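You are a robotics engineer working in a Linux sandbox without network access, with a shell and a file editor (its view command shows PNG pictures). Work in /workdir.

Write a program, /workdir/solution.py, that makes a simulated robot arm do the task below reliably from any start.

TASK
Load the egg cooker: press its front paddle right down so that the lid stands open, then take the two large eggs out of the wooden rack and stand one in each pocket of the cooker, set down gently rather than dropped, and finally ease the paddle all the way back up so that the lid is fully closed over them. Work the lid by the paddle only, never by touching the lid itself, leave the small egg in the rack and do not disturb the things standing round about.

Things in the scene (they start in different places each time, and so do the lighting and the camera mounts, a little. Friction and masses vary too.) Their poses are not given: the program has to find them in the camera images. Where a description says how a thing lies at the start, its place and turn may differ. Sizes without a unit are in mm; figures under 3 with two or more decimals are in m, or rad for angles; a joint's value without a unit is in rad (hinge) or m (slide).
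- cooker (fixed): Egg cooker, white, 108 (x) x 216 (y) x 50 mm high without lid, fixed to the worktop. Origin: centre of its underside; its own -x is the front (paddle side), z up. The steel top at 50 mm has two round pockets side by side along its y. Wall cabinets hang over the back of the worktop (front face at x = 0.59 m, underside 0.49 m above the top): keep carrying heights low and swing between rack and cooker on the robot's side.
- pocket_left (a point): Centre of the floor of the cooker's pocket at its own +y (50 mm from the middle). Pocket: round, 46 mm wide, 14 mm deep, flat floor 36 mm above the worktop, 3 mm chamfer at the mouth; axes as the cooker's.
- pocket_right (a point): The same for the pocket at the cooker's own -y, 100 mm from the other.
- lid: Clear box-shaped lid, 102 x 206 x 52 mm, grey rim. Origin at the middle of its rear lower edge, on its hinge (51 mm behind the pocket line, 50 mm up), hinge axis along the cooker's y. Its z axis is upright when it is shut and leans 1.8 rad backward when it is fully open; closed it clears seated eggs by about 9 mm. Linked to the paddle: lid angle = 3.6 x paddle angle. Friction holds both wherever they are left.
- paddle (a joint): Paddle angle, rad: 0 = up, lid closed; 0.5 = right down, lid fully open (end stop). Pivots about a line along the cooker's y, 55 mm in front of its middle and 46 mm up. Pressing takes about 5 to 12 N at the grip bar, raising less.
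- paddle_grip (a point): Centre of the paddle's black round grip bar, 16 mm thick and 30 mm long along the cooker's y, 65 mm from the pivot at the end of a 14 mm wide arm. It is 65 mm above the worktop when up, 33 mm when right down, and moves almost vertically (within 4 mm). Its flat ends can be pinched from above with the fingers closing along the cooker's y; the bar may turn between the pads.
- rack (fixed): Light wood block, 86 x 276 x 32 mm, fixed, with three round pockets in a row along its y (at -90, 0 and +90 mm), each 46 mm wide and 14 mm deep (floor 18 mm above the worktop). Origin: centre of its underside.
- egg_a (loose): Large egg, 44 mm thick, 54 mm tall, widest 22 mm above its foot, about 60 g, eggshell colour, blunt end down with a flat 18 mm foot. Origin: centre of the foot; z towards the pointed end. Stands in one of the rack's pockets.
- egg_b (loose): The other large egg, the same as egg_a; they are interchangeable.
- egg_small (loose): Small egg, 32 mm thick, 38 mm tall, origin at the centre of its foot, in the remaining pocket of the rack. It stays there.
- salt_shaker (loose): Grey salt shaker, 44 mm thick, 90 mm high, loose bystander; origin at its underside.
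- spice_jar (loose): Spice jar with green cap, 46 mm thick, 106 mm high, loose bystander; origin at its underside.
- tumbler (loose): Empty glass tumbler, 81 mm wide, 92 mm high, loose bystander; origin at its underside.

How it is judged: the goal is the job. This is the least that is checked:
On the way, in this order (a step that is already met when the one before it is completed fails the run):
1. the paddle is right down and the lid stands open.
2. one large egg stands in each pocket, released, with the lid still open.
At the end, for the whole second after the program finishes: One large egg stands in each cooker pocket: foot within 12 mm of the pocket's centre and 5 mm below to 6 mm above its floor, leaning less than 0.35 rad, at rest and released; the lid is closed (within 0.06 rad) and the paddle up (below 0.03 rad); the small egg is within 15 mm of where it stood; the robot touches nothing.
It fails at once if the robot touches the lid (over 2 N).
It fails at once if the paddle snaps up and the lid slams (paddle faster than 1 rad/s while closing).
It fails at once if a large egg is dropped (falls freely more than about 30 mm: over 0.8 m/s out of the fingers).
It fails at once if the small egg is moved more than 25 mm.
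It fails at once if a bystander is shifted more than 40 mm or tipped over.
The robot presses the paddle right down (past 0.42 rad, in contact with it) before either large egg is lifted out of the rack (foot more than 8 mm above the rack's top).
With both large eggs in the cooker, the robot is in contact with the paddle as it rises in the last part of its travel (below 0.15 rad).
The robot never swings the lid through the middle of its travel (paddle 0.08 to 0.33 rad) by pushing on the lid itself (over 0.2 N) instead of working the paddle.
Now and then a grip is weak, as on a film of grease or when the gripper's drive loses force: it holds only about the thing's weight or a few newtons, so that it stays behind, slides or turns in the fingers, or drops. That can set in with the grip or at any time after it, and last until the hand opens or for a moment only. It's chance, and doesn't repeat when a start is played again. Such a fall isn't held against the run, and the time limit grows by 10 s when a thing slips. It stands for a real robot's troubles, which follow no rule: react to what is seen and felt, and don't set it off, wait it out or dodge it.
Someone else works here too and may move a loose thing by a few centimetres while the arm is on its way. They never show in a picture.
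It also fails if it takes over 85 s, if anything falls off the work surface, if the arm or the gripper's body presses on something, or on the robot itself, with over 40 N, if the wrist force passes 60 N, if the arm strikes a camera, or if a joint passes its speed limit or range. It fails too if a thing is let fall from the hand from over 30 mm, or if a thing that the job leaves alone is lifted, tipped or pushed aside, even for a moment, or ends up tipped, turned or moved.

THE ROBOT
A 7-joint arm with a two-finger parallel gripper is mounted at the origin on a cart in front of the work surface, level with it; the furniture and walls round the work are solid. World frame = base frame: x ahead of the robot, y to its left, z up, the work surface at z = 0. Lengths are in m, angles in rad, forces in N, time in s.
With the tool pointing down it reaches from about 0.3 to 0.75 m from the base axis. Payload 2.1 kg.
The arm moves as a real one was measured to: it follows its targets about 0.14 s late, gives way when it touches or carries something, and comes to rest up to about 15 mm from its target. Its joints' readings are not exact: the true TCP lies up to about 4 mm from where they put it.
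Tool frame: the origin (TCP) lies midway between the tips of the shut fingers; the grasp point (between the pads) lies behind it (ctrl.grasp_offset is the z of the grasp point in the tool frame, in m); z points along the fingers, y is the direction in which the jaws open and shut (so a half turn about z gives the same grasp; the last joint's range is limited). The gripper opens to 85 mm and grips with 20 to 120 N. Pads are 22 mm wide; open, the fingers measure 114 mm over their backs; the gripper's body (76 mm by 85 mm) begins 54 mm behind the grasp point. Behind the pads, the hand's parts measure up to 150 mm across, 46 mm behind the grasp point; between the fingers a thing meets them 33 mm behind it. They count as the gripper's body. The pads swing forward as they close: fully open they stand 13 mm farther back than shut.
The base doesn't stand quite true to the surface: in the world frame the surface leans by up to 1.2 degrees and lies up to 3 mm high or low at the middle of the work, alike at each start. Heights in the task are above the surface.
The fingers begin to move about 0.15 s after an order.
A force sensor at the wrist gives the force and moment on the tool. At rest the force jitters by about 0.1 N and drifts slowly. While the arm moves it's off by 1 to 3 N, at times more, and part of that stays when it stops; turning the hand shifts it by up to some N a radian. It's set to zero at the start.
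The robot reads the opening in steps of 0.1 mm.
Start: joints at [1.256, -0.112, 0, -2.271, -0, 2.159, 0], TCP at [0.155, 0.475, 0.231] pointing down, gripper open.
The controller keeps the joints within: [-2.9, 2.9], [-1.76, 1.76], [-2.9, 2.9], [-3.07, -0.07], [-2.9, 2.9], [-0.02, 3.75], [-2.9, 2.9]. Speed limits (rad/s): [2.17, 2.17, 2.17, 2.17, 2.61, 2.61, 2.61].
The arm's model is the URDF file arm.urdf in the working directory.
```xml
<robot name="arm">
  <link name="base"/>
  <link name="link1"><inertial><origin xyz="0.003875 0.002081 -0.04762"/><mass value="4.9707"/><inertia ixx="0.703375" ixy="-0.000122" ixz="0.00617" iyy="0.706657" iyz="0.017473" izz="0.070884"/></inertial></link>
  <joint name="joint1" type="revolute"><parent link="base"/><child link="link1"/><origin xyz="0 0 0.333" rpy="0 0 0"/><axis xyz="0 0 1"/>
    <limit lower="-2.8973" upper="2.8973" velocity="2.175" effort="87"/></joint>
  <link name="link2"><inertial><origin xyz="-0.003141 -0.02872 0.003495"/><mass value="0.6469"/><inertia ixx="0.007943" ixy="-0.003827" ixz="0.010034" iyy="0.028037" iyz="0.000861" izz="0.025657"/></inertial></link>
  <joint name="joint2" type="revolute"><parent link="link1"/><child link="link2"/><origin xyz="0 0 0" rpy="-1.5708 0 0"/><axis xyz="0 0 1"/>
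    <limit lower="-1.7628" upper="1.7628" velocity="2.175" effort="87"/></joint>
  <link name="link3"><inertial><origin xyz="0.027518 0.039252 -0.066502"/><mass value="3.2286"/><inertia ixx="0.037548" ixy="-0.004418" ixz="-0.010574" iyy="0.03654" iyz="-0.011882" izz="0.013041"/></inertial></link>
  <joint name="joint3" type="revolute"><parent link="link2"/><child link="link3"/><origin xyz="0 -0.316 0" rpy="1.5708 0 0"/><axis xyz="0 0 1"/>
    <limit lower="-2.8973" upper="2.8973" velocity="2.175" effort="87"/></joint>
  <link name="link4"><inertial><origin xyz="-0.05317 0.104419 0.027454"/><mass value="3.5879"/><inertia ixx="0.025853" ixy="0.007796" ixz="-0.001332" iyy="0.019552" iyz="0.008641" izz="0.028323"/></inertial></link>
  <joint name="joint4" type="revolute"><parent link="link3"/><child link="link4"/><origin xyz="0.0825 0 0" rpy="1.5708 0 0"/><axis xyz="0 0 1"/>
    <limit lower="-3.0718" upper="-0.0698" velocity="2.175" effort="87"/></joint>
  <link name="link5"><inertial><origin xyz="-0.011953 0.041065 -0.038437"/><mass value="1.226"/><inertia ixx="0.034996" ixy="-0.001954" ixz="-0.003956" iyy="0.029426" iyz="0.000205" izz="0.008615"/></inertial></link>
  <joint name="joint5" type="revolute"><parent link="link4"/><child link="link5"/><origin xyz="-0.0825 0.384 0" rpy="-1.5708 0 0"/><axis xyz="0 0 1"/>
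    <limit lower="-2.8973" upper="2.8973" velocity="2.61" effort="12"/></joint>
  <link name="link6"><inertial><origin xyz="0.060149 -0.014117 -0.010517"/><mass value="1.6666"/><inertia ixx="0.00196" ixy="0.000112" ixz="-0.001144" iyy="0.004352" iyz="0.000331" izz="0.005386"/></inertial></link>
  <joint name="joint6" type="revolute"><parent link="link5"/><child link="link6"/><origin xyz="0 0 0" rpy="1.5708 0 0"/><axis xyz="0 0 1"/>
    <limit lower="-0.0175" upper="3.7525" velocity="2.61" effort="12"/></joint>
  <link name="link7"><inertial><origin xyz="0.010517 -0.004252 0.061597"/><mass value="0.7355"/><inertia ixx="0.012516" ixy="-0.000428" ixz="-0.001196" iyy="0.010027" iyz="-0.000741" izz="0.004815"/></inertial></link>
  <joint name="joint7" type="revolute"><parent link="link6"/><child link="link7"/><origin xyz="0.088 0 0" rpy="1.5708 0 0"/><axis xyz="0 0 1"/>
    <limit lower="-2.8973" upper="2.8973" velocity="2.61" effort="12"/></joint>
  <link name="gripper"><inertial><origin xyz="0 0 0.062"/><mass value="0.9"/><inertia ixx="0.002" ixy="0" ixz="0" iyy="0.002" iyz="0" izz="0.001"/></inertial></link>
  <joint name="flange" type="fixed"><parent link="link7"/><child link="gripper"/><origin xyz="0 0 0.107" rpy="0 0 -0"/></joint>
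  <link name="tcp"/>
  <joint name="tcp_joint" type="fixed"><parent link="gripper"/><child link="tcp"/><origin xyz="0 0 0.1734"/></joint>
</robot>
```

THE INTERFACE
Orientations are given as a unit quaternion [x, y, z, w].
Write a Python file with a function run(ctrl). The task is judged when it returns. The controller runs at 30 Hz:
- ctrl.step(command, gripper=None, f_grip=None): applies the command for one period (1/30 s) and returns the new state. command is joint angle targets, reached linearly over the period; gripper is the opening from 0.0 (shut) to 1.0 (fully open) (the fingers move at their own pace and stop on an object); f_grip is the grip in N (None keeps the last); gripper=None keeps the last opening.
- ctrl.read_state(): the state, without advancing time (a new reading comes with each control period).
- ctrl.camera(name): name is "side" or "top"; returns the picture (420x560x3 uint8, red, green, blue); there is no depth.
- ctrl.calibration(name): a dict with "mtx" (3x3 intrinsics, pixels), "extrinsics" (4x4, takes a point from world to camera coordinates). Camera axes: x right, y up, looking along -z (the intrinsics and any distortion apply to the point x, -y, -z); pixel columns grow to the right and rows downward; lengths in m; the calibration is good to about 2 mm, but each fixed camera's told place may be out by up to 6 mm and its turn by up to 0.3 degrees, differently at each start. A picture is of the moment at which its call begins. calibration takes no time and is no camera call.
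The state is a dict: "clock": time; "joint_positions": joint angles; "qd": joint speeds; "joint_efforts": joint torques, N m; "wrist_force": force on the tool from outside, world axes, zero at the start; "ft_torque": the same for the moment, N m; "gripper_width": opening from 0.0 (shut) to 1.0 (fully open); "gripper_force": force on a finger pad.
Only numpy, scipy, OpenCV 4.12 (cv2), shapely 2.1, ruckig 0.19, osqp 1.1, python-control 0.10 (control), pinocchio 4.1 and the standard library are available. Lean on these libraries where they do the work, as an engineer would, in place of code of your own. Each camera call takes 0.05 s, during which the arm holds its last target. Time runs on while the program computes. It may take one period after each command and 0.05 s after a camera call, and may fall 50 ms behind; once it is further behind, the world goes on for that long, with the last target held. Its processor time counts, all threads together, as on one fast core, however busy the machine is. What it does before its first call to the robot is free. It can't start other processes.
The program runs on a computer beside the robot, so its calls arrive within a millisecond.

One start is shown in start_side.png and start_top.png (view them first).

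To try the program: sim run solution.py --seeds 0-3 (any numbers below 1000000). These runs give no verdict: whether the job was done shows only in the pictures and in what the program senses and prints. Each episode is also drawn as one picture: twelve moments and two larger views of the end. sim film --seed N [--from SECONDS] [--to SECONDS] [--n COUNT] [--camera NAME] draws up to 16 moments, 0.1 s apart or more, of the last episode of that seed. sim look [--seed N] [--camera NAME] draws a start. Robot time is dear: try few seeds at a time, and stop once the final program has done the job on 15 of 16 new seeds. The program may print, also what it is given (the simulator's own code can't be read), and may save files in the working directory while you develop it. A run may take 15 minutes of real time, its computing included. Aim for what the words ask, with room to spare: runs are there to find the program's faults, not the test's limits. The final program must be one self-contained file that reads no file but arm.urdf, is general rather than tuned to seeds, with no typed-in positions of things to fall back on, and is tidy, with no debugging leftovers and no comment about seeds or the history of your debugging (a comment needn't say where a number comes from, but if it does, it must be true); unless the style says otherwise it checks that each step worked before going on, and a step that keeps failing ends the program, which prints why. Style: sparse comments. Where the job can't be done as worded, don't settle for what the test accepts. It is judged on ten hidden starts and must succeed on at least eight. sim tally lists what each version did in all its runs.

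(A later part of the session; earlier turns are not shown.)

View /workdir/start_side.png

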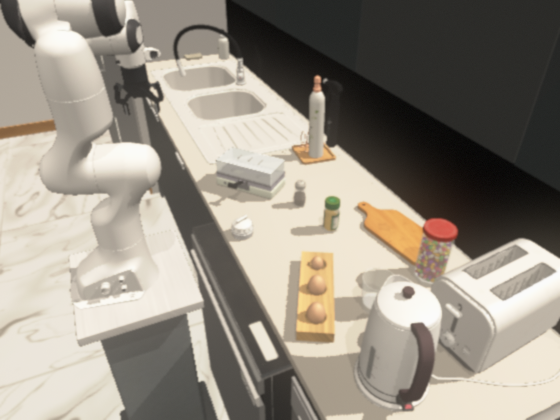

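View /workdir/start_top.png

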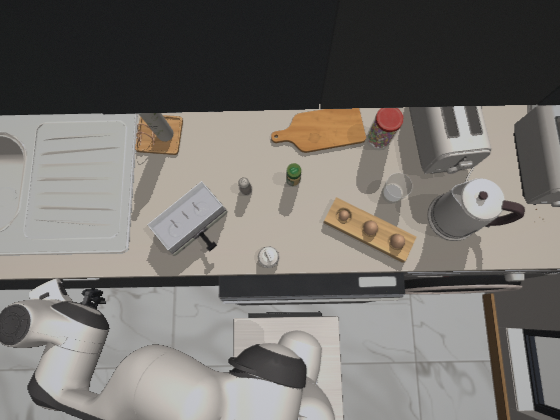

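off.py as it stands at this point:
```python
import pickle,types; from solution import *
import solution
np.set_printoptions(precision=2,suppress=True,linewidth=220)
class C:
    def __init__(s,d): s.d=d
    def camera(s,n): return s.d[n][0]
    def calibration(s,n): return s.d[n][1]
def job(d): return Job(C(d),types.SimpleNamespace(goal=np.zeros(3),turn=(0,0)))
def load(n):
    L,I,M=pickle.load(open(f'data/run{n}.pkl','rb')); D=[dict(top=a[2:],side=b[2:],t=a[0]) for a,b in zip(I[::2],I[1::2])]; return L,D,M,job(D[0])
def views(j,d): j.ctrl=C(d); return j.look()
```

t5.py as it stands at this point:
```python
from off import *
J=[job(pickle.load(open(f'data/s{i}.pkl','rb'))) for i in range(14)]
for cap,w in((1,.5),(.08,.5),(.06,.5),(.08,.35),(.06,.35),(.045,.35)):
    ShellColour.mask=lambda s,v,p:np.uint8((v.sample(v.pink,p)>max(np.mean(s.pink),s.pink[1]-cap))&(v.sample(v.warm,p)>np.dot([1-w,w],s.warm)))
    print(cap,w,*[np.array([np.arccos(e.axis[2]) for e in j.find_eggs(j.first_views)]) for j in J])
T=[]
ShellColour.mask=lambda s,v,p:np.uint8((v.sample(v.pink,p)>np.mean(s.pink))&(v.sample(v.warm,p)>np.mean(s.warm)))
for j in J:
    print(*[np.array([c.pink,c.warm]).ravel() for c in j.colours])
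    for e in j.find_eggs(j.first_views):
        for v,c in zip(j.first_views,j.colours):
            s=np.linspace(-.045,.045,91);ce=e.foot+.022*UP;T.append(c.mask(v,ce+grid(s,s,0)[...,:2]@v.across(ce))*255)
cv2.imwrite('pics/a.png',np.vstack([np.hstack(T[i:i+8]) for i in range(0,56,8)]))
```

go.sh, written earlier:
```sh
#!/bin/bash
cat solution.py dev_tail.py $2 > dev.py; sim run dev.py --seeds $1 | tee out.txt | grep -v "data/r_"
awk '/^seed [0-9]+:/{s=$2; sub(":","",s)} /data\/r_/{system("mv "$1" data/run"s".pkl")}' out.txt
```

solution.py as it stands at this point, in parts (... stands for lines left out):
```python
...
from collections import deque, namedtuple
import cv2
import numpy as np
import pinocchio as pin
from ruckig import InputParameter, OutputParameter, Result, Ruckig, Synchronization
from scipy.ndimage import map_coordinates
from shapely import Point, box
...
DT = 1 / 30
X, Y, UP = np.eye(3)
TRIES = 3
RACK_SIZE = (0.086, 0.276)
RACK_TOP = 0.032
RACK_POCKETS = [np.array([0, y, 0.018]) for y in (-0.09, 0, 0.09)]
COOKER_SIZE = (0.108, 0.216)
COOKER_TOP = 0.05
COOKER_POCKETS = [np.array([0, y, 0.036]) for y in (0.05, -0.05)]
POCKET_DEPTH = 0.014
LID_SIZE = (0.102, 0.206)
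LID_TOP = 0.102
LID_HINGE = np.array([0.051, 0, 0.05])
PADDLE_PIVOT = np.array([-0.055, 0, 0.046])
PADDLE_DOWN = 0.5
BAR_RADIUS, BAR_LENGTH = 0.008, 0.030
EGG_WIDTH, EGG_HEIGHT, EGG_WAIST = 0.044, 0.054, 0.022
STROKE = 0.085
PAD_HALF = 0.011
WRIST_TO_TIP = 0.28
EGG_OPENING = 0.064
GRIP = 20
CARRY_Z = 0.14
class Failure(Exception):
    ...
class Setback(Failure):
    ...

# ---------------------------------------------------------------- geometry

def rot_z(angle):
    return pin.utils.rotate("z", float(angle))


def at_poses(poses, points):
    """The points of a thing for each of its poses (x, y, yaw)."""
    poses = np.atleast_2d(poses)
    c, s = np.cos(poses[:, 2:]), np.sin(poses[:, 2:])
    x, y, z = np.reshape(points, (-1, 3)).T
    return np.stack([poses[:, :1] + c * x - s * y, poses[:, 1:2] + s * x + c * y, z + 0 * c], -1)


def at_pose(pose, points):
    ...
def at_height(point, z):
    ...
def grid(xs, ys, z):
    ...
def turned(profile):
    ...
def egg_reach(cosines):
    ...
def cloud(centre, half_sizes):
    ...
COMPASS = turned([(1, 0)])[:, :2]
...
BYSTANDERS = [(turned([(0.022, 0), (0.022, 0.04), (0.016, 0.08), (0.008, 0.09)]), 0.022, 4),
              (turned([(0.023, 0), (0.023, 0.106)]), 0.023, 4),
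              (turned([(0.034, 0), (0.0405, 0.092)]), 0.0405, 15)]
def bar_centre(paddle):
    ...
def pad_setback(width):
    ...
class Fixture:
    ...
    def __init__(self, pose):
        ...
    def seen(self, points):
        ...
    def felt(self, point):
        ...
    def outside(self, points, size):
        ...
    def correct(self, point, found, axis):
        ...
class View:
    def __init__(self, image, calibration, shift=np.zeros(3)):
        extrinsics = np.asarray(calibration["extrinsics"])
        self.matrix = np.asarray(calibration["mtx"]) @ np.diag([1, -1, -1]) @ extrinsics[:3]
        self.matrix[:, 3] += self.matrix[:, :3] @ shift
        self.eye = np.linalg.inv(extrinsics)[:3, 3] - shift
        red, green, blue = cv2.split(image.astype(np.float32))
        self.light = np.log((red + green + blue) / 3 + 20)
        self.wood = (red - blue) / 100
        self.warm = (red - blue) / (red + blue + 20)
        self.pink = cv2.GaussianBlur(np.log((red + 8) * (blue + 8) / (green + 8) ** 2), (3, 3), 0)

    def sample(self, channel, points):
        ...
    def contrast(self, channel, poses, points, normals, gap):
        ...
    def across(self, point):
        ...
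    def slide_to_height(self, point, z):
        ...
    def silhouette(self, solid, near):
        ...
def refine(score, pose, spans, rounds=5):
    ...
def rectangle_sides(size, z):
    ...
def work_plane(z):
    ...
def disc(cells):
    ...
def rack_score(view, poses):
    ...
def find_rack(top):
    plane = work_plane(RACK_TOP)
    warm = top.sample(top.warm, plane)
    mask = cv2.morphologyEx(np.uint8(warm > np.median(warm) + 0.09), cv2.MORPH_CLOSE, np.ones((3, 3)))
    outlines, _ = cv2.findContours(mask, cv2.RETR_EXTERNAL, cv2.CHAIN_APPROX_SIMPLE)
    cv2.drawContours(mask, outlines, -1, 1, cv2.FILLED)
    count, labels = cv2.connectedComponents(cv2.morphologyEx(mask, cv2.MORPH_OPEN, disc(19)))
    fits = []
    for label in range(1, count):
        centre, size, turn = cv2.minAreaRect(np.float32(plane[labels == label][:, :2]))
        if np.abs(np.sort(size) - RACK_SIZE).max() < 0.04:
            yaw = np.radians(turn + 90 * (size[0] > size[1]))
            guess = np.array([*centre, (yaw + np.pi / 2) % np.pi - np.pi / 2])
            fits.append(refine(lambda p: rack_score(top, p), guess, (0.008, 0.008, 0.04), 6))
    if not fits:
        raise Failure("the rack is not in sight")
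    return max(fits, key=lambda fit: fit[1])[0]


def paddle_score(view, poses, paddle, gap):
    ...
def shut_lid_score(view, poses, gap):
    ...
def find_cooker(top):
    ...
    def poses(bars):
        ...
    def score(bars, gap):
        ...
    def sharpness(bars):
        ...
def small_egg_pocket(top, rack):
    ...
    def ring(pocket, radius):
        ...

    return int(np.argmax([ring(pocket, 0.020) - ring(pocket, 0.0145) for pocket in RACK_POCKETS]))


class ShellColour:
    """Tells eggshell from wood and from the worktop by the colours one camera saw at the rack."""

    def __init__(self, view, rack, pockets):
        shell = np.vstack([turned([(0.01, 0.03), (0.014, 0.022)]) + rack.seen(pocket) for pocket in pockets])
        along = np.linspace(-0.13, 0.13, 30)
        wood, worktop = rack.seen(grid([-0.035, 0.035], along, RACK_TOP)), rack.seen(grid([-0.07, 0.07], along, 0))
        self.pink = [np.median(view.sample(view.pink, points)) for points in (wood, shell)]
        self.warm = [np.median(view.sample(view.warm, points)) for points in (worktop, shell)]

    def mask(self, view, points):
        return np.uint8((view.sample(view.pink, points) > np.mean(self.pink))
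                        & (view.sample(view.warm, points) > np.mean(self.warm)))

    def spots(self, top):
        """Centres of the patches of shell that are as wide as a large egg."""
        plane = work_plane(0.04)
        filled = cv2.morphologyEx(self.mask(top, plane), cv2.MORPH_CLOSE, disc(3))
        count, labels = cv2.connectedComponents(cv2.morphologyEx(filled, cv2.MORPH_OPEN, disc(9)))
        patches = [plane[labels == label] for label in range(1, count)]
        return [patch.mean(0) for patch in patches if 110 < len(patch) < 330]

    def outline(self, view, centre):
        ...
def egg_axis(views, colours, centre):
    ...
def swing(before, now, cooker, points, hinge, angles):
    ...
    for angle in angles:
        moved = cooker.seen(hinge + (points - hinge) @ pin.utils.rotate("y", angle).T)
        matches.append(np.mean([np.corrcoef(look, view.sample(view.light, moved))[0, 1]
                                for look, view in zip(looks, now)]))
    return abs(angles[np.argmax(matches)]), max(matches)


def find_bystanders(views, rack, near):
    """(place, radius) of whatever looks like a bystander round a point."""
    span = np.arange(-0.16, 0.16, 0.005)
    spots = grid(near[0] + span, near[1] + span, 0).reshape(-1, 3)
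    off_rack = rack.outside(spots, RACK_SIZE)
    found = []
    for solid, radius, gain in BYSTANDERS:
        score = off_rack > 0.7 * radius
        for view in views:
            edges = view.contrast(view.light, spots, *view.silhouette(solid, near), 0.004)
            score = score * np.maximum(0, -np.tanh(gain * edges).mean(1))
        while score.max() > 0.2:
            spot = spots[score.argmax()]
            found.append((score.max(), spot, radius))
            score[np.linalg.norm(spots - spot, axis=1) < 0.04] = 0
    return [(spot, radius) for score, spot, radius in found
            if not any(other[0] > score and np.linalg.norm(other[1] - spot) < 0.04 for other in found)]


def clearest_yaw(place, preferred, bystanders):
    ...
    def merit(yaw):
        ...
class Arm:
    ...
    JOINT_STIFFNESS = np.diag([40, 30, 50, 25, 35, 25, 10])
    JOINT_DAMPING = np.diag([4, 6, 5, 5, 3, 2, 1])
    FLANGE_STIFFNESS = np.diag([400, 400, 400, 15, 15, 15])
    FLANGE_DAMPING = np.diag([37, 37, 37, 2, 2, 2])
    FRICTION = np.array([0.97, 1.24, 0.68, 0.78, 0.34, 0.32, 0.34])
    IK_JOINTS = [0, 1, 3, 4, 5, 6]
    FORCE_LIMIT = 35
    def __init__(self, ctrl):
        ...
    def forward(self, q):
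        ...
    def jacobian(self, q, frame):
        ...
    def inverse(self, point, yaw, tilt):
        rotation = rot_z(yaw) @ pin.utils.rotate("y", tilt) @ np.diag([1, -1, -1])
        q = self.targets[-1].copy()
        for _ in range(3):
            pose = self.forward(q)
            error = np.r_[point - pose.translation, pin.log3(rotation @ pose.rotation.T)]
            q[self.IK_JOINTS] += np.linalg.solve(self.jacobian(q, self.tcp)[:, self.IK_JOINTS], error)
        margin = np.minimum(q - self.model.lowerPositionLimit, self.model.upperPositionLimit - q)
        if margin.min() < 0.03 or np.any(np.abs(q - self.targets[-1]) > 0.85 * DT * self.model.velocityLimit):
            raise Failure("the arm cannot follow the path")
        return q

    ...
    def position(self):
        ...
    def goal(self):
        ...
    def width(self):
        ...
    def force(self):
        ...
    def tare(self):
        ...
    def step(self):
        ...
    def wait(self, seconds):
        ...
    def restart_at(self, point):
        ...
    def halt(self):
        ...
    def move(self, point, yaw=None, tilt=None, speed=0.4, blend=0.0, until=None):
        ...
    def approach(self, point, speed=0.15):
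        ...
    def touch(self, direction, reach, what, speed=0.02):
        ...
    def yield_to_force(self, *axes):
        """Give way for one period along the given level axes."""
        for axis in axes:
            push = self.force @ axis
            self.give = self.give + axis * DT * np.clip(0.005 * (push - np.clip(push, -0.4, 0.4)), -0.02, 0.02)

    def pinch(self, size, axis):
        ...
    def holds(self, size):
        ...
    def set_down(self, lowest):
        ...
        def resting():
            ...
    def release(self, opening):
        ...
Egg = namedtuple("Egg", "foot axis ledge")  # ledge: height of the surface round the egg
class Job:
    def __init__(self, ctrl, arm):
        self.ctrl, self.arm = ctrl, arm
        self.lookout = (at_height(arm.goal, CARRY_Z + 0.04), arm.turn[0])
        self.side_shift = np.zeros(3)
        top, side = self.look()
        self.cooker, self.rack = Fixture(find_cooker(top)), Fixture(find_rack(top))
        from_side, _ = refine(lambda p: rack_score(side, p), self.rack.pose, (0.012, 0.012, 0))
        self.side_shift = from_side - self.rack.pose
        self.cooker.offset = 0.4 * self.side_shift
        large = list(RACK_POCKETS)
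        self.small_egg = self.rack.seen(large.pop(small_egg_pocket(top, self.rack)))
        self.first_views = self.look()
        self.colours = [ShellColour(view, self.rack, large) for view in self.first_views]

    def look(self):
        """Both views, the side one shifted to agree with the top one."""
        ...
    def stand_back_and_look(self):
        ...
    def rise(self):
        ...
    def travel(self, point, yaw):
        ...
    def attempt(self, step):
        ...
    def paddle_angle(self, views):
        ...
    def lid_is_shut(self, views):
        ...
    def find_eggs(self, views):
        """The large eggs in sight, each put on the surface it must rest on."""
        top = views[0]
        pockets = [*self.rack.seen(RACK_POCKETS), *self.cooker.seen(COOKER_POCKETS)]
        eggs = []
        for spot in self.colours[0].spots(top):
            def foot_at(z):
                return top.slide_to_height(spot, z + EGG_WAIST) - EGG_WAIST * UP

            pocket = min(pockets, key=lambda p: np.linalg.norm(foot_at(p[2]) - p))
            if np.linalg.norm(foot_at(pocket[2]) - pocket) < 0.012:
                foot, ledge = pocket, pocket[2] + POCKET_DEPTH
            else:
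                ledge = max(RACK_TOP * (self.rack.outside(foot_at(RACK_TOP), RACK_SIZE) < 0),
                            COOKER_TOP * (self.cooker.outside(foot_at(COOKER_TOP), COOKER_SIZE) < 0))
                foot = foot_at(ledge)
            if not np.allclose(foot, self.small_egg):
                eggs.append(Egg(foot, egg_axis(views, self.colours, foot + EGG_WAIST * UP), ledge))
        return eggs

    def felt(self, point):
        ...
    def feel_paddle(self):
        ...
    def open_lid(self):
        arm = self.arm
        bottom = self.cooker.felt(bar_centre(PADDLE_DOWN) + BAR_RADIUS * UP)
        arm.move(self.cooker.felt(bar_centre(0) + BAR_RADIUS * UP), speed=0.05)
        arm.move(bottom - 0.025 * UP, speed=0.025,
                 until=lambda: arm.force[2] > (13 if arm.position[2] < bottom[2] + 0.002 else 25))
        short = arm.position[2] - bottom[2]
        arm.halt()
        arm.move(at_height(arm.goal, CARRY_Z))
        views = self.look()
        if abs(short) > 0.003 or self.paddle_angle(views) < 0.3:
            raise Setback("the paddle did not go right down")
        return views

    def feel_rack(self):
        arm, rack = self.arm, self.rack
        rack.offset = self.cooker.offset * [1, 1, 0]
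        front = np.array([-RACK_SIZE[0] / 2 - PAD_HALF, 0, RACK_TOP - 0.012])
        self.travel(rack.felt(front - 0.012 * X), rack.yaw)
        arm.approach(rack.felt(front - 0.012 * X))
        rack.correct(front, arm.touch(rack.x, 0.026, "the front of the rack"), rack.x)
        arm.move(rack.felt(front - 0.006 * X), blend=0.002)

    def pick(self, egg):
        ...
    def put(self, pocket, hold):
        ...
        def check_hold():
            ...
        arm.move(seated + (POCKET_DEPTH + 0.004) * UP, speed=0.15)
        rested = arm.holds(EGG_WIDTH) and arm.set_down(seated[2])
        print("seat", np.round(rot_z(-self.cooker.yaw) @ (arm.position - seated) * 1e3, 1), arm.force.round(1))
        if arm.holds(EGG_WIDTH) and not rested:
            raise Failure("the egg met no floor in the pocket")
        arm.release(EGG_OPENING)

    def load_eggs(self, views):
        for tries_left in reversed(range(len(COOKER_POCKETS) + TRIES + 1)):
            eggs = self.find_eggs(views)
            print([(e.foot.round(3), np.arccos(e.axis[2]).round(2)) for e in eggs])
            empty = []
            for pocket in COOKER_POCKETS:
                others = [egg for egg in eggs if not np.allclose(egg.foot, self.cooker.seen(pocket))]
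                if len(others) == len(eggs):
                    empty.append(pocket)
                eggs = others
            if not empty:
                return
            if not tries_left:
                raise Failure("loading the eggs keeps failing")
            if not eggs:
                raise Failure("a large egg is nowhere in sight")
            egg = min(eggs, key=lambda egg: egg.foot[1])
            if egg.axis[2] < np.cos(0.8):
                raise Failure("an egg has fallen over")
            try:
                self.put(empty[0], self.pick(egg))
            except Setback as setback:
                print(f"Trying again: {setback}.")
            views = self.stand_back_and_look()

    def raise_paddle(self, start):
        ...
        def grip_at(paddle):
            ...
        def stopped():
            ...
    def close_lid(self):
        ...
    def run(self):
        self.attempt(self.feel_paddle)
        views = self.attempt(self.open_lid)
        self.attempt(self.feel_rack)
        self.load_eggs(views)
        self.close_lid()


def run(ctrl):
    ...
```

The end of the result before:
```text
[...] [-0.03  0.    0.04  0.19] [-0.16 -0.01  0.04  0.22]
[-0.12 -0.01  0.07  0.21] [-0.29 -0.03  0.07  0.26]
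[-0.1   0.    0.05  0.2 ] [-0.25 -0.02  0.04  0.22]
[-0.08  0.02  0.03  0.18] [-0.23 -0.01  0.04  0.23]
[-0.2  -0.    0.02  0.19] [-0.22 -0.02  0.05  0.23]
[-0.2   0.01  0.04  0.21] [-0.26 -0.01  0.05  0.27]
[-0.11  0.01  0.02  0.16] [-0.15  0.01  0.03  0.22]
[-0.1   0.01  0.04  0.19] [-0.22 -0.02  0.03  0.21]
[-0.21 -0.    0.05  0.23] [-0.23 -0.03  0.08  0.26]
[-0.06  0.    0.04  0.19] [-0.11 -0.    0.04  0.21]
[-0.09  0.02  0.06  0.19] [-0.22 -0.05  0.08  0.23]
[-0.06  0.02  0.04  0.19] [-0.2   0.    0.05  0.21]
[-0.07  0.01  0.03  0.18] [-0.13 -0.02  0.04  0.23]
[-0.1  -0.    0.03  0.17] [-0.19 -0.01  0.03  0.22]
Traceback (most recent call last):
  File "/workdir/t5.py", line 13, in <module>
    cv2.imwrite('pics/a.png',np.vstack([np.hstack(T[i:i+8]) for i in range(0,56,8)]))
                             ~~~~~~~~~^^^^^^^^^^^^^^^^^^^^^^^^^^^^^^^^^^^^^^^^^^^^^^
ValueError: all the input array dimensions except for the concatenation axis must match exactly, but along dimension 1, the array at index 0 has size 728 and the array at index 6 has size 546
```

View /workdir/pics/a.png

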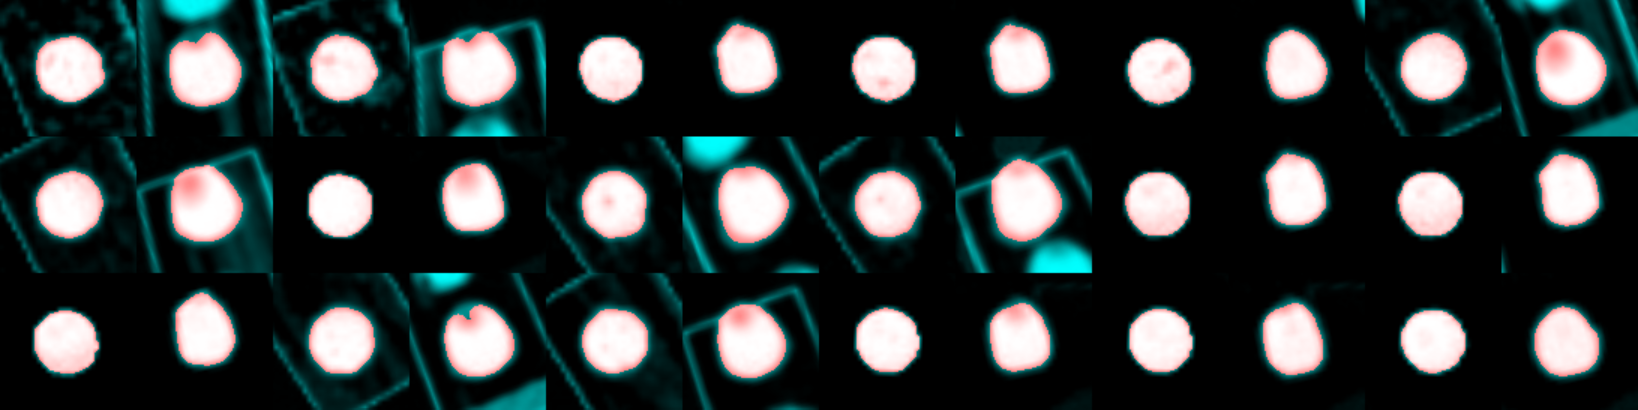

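```bash
cd /workdir; cat > t6.py <<'E'
from off import *
T=[]
for i in (0,4,6,8,9,11):
    d=pickle.load(open(f'data/s{i}.pkl','rb'));j=job(d);g=j.rack.seen(grid(np.arange(.06,-.06,-.001),np.arange(.18,-.17,-.001),.04))
    for v,c,n in zip(j.first_views,j.colours,('top','side')):
        rgb=np.dstack([v.sample(d[n][0][...,k].astype(float),g) for k in(2,1,0)])
        R,G,B=np.moveaxis(cv2.GaussianBlur(d[n][0].astype(np.float32),(3,3),0),2,0)
        T.append(np.hstack([rgb]+[np.dstack([x]*3) for x in(v.sample(v.pink,g)*900+200,v.sample(v.warm,g)*700,c.mask(v,g)*255,v.sample((R-G)/(R-B+10),g)*400)]))
cv2.imwrite('pics/a.png',np.vstack(T).clip(0,255).astype(np.uint8))
E
python t6.py
```

View /workdir/pics/a.png

```text
/workdir/t6.py:8: RuntimeWarning: divide by zero encountered in divide
  T.append(np.hstack([rgb]+[np.dstack([x]*3) for x in(v.sample(v.pink,g)*900+200,v.sample(v.warm,g)*700,c.mask(v,g)*255,v.sample((R-G)/(R-B+10),g)*400)]))
```

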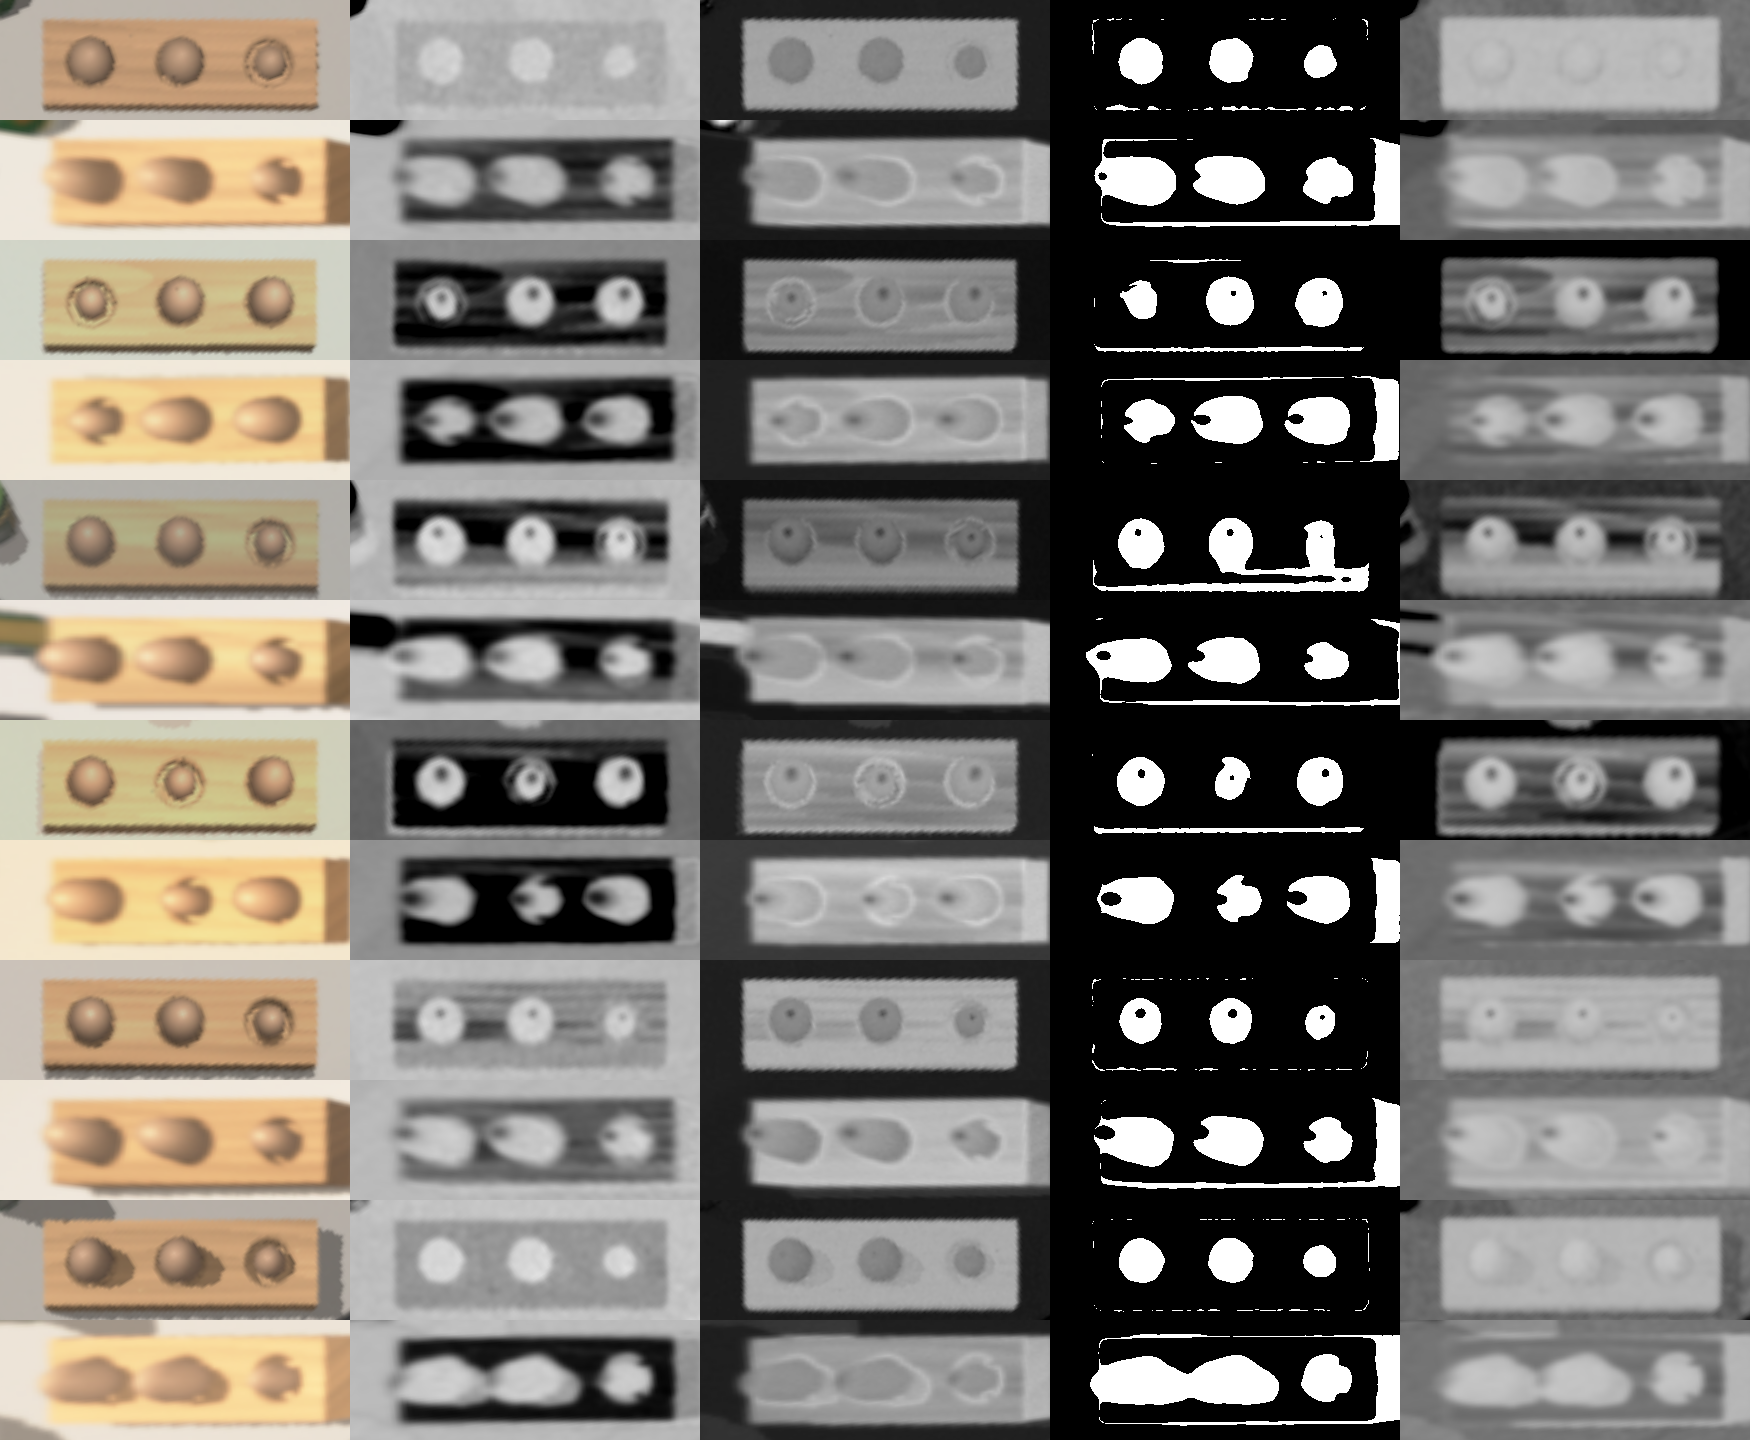

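```bash
cd /workdir; python - <<'E'
s=open('solution.py').read()
s=s.replace("np.log((red + 8) * (blue + 8) / (green + 8) ** 2)","np.log((blue + 1) / (green + 1))").replace(".pink",".pale")
s=s.replace("> np.mean(self.warm)))","> np.dot([0.6, 0.4], self.warm)))").replace("cv2.MORPH_CLOSE, disc(3))\n        count","cv2.MORPH_CLOSE, np.ones((3, 3)))\n        count")
open('solution.py','w').write(s)
E
sed -i 's/v.pink,g)\*900+200/v.pale,g)*600+300/' t6.py; python t6.py 2>/dev/null; cat > t5.py <<'E'
from off import *
J=[job(pickle.load(open(f'data/s{i}.pkl','rb'))) for i in range(14)]
for j in J: print(*[np.array([c.pale,c.warm]).ravel() for c in j.colours],np.array([np.arccos(e.axis[2]) for e in j.find_eggs(j.first_views)]))
for n in range(4):
    L,D,M,j=load(n); print(*[np.array([np.arccos(e.axis[2]) for e in j.find_eggs(views(j,d))]) for d in D])
E
python t5.py
```

View /workdir/pics/a.png

```text
[-0.27 -0.2   0.04  0.19] [-0.34 -0.25  0.04  0.22] [0.1 0.1]
[-0.36 -0.24  0.07  0.21] [-0.44 -0.3   0.07  0.26] [0.1 0.1]
[-0.32 -0.21  0.05  0.2 ] [-0.38 -0.26  0.04  0.22] [0.2 0.2]
[-0.28 -0.18  0.03  0.18] [-0.34 -0.26  0.04  0.23] [0.  0.1]
[-0.31 -0.21  0.02  0.19] [-0.37 -0.26  0.05  0.23] [0. 0.]
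[-0.33 -0.23  0.04  0.21] [-0.42 -0.31  0.05  0.27] [0.1 0.1]
[-0.25 -0.17  0.02  0.16] [-0.34 -0.24  0.03  0.22] [0.  0.2]
[-0.32 -0.2   0.04  0.19] [-0.38 -0.24  0.03  0.21] [0.  0.1]
[-0.34 -0.25  0.05  0.23] [-0.4  -0.3   0.08  0.26] [0. 0.]
[-0.3  -0.21  0.04  0.19] [-0.35 -0.24  0.04  0.21] [0.1 0.2]
[-0.31 -0.2   0.06  0.19] [-0.39 -0.28  0.08  0.23] [0.  0.1]
[-0.3  -0.19  0.04  0.19] [-0.34 -0.22  0.05  0.21] [0.6 0.5]
[-0.29 -0.19  0.03  0.18] [-0.37 -0.26  0.04  0.23] [0. 0.]
[-0.29 -0.18  0.03  0.17] [-0.4  -0.25  0.03  0.22] [0.  0.1]
[0.1 0.1] [0.1 0.1] [] [0.1] [0.2] [] [0.2 0.6] [] []
[0.1 0. ] [0.1 0.1] [0.5] [0.1] [0.4]
[0.3 0.2] [0.2 0.3] [] [0.3] [0.1] [] [0.3 0. ] [] []
[0.  0.1] [0.  0.1] [0.] [0.1] [0.3] [] [0.1 0.1] [] []
```

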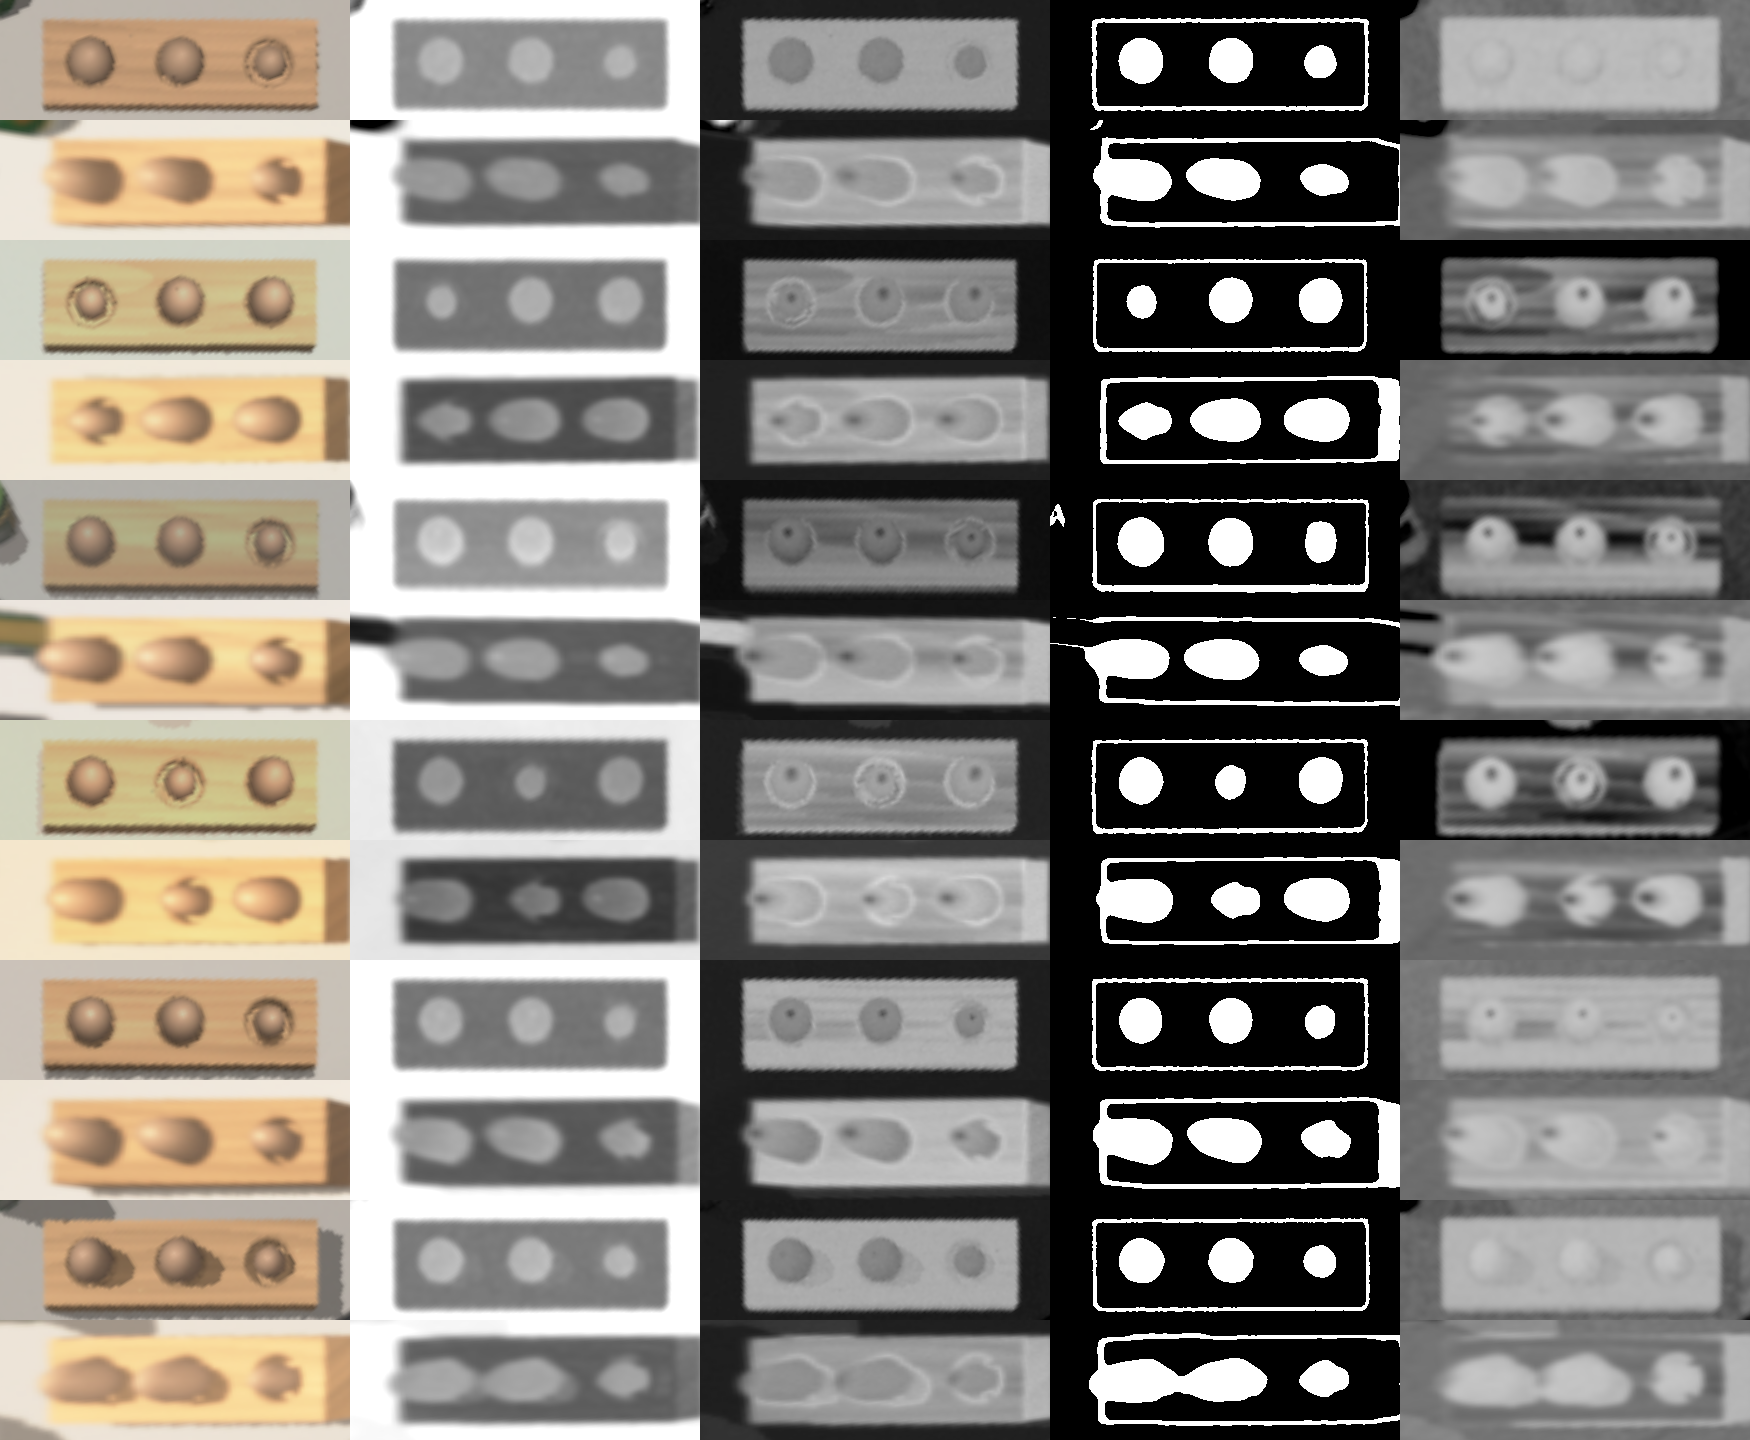

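```bash
cd /workdir; cat > ed.py <<'E'
s=open('solution.py').read()
def rep(a,b):
    global s
    assert s.count(a)==1,(s.count(a),a)
    s=s.replace(a,b)
def between(a,b,new):
    global s
    i=s.index(a); j=s.index(b,i) if b else len(s); s=s[:i]+new+s[j:]
def save(): open('solution.py','w').write(s)
E
python - <<'E'
from ed import *
rep('''        large = list(RACK_POCKETS)
        self.small_egg = self.rack.seen(large.pop(small_egg_pocket(top, self.rack)))
''','''        self.large_eggs = list(self.rack.seen(RACK_POCKETS))
        self.small_egg = self.large_eggs.pop(small_egg_pocket(top, self.rack))
''')
rep("ShellColour(view, self.rack, large)","ShellColour(view, self.rack, self.large_eggs)")
rep("rack, pockets):","rack, feet):")
rep("+ rack.seen(pocket) for pocket in pockets])","+ foot for foot in feet])")
rep('''        eggs = []
        for spot''','''        eggs = [Egg(foot, UP, RACK_TOP) for foot in self.large_eggs
                if likeness(self.first_views, views, cloud(foot + 0.03 * UP, (0.025, 0.025, 0.015))) > 0.95]
        for spot''')
rep("if not np.allclose(foot, self.small_egg):","if all(np.linalg.norm(foot - known) > 0.035 for known in [self.small_egg, *(egg.foot for egg in eggs)]):")
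between("def swing","def find_bystanders",'''def likeness(before, now, points, moved=None):
    """Correlation between how points looked before and how they look now, perhaps moved."""
    moved = points if moved is None else moved
    return np.mean([np.corrcoef(old.sample(old.light, points), new.sample(new.light, moved))[0, 1]
                    for old, new in zip(before, now)])


def swing(before, now, cooker, points, hinge, angles):
    """How far a part of the cooker has turned since the earlier views, and how well it then matches."""
    matches = [likeness(before, now, cooker.seen(points), cooker.seen(hinge + (points - hinge) @ rot_y(angle).T))
               for angle in angles]
    return abs(angles[np.argmax(matches)]), max(matches)


''')
rep('''def at_poses''','''def rot_y(angle):
    return pin.utils.rotate("y", float(angle))


def at_poses''')
rep('pin.utils.rotate("y", tilt)','rot_y(tilt)')
rep("np.clip(0.005 * (push - np.clip(push, -0.4, 0.4)), -0.02, 0.02)","np.clip(0.003 * (push - np.clip(push, -0.4, 0.4)), -0.015, 0.015)")
rep("""        views = self.look()
        if abs(short) > 0.003 or self.paddle_angle(views) < 0.3:
            raise Setback("the paddle did not go right down")
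        return views
""","""        if abs(short) > 0.003:
            raise Setback("the paddle did not go right down")
""")
rep("""        arm.move(at_height(arm.goal, CARRY_Z))
        if abs""","        if abs")
rep("""        views = self.attempt(self.open_lid)
        self.attempt(self.feel_rack)
        self.load_eggs(views)
""","""        self.attempt(self.open_lid)
        self.attempt(self.feel_rack)
        self.load_eggs()
""")
rep("""    def load_eggs(self, views):
""","""    def load_eggs(self):
        if self.paddle_angle(self.look()) < 0.3:
            raise Failure("the lid did not stay open")
        views = self.first_views
""")
rep("""        arm.move(rack.felt(front - 0.006 * X), blend=0.002)""","""        arm.move(rack.felt(front - 0.006 * X))""")
rep("print([(e.foot.round(3), np.arccos(e.axis[2]).round(2)) for e in eggs])","print(*[np.r_[e.foot, np.arccos(e.axis[2])].round(3) for e in eggs])")
save()
E
./go.sh 5-12 | grep -v drawn
```

```text
seed 5: ran (61.97 s, 0.67 s of it while the program computed)
  peaks (forces smoothed over 0.04 s; joint_speed as a share of its limit): {'wrist_N': 16.19, 'joint_speed': 0.61}
  printed:
    [ 0.396 -0.311  0.018  0.   ] [ 0.446 -0.236  0.018  0.   ]
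    seat [ 0.6 -0.3  0.9] [-0.4 -0.4  2.1]
    [ 0.446 -0.236  0.018  0.   ] [0.481 0.346 0.036 0.1  ]
    Trying again: the fingers got no firm hold of the egg.
    [ 0.446 -0.236  0.018  0.   ] [0.481 0.346 0.036 0.1  ]
    seat [ 0.5 -0.4 -0.2] [-0.5 -0.4  2.9]
    [0.481 0.346 0.036 0.1  ] [0.53  0.259 0.036 0.4  ]
    top [ 0.0004 -0.0001  0.0023] [  8.2703   3.5241 -15.1817] 8.264498017499243
    Done: both large eggs stand in the cooker and the lid is shut.
seed 6: ran (15.74 s, 0.31 s of it while the program computed)
  peaks (forces smoothed over 0.04 s; joint_speed as a share of its limit): {'wrist_N': 11.95, 'joint_speed': 0.97}
  printed:
    [ 0.486 -0.138  0.018  0.   ] [ 0.527 -0.058  0.018  0.   ] [ 0.832 -0.157  0.     0.7  ]
    Stopped: the arm cannot follow the path.
seed 7: ran (50.05 s, 0.48 s of it while the program computed)
  peaks (forces smoothed over 0.04 s; joint_speed as a share of its limit): {'wrist_N': 16.92, 'joint_speed': 0.57}
  printed:
    [ 0.401 -0.246  0.018  0.   ] [ 0.456 -0.074  0.018  0.   ]
    seat [ 0.6 -0.2  0.9] [-0.3 -0.3  2.4]
    [ 0.456 -0.074  0.018  0.   ] [0.449 0.384 0.036 0.1  ]
    seat [ 0.5 -0.3 -0.1] [-0.4 -0.3  2.2]
    [0.449 0.384 0.036 0.1  ] [0.496 0.296 0.036 0.3  ]
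    top [ 0.0003 -0.      0.0023] [  7.0988   4.2374 -14.0849] 8.027981051645359
    Done: both large eggs stand in the cooker and the lid is shut.
seed 8: ran (50.83 s, 0.47 s of it while the program computed)
  peaks (forces smoothed over 0.04 s; joint_speed as a share of its limit): {'wrist_N': 18.34, 'joint_speed': 0.58}
  printed:
    [ 0.392 -0.314  0.018  0.   ] [ 0.475 -0.154  0.018  0.   ]
    seat [ 0.6 -0.4  0.9] [-0.5 -0.5  2.9]
    [ 0.475 -0.154  0.018  0.   ] [0.421 0.354 0.036 0.1  ]
    seat [ 0.4 -0.4 -0.1] [-0.2 -0.3  2.2]
    [0.421 0.354 0.036 0.2  ] [0.484 0.276 0.036 0.4  ]
    top [ 0.0004 -0.0001  0.0023] [  7.0217   5.9075 -14.7551] 8.35608418143659
    Done: both large eggs stand in the cooker and the lid is shut.
seed 9: ran (14.17 s, 0.34 s of it while the program computed)
  peaks (forces smoothed over 0.04 s; joint_speed as a share of its limit): {'wrist_N': 13.34, 'joint_speed': 0.55}
  printed:
    Stopped: the lid did not stay open.
seed 10: ran (50.55 s, 0.55 s of it while the program computed)
  peaks (forces smoothed over 0.04 s; joint_speed as a share of its limit): {'wrist_N': 15.47, 'joint_speed': 0.59}
  printed:
    [ 0.393 -0.301  0.018  0.   ] [ 0.448 -0.13   0.018  0.   ]
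    seat [ 0.5 -0.3  0.7] [-0.3 -0.1  3.5]
    [ 0.448 -0.13   0.018  0.   ] [0.444 0.36  0.036 0.1  ]
    seat [ 0.6 -0.3 -0.3] [-0.5 -0.3  3.4]
    [0.444 0.36  0.036 0.1  ] [0.489 0.271 0.036 0.2  ]
    top [ 0.0003 -0.0001  0.0022] [  7.0952   3.2027 -13.7242] 7.605714486809166
    Done: both large eggs stand in the cooker and the lid is shut.
seed 11: ran (49.69 s, 0.56 s of it while the program computed)
  peaks (forces smoothed over 0.04 s; joint_speed as a share of its limit): {'wrist_N': 17.9, 'joint_speed': 0.53}
  printed:
    [ 0.403 -0.134  0.018  0.   ] [ 0.451 -0.058  0.018  0.   ]
    seat [ 0.4 -0.2  0.6] [-0.2 -0.5  4.6]
    [ 0.451 -0.058  0.018  0.   ] [0.422 0.388 0.036 0.2  ]
    seat [ 0.5 -0.4 -0.3] [-0.4 -0.4  2.3]
    [0.422 0.388 0.036 0.2  ] [0.463 0.297 0.036 0.2  ]
    top [ 0.0003 -0.0002  0.0021] [  8.0834   3.6049 -14.6989] 8.241179925771952
    Done: both large eggs stand in the cooker and the lid is shut.
seed 12: ran (51.28 s, 0.55 s of it while the program computed)
  peaks (forces smoothed over 0.04 s; joint_speed as a share of its limit): {'wrist_N': 16.17, 'joint_speed': 0.61}
  printed:
    [ 0.399 -0.287  0.018  0.   ] [ 0.447 -0.211  0.018  0.   ]
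    seat [ 0.6 -0.3  0.8] [-0.3 -0.6  1.9]
    [ 0.447 -0.211  0.018  0.   ] [0.461 0.394 0.036 0.2  ]
    seat [ 0.5 -0.3 -0.2] [-0.2 -0.3  2.6]
    [0.461 0.394 0.036 0.1  ] [0.506 0.305 0.036 0.2  ]
    top [0.0003 0.     0.0023] [  7.4041   4.0406 -15.4647] 8.588148651437209
    Done: both large eggs stand in the cooker and the lid is shut.
8 run
```

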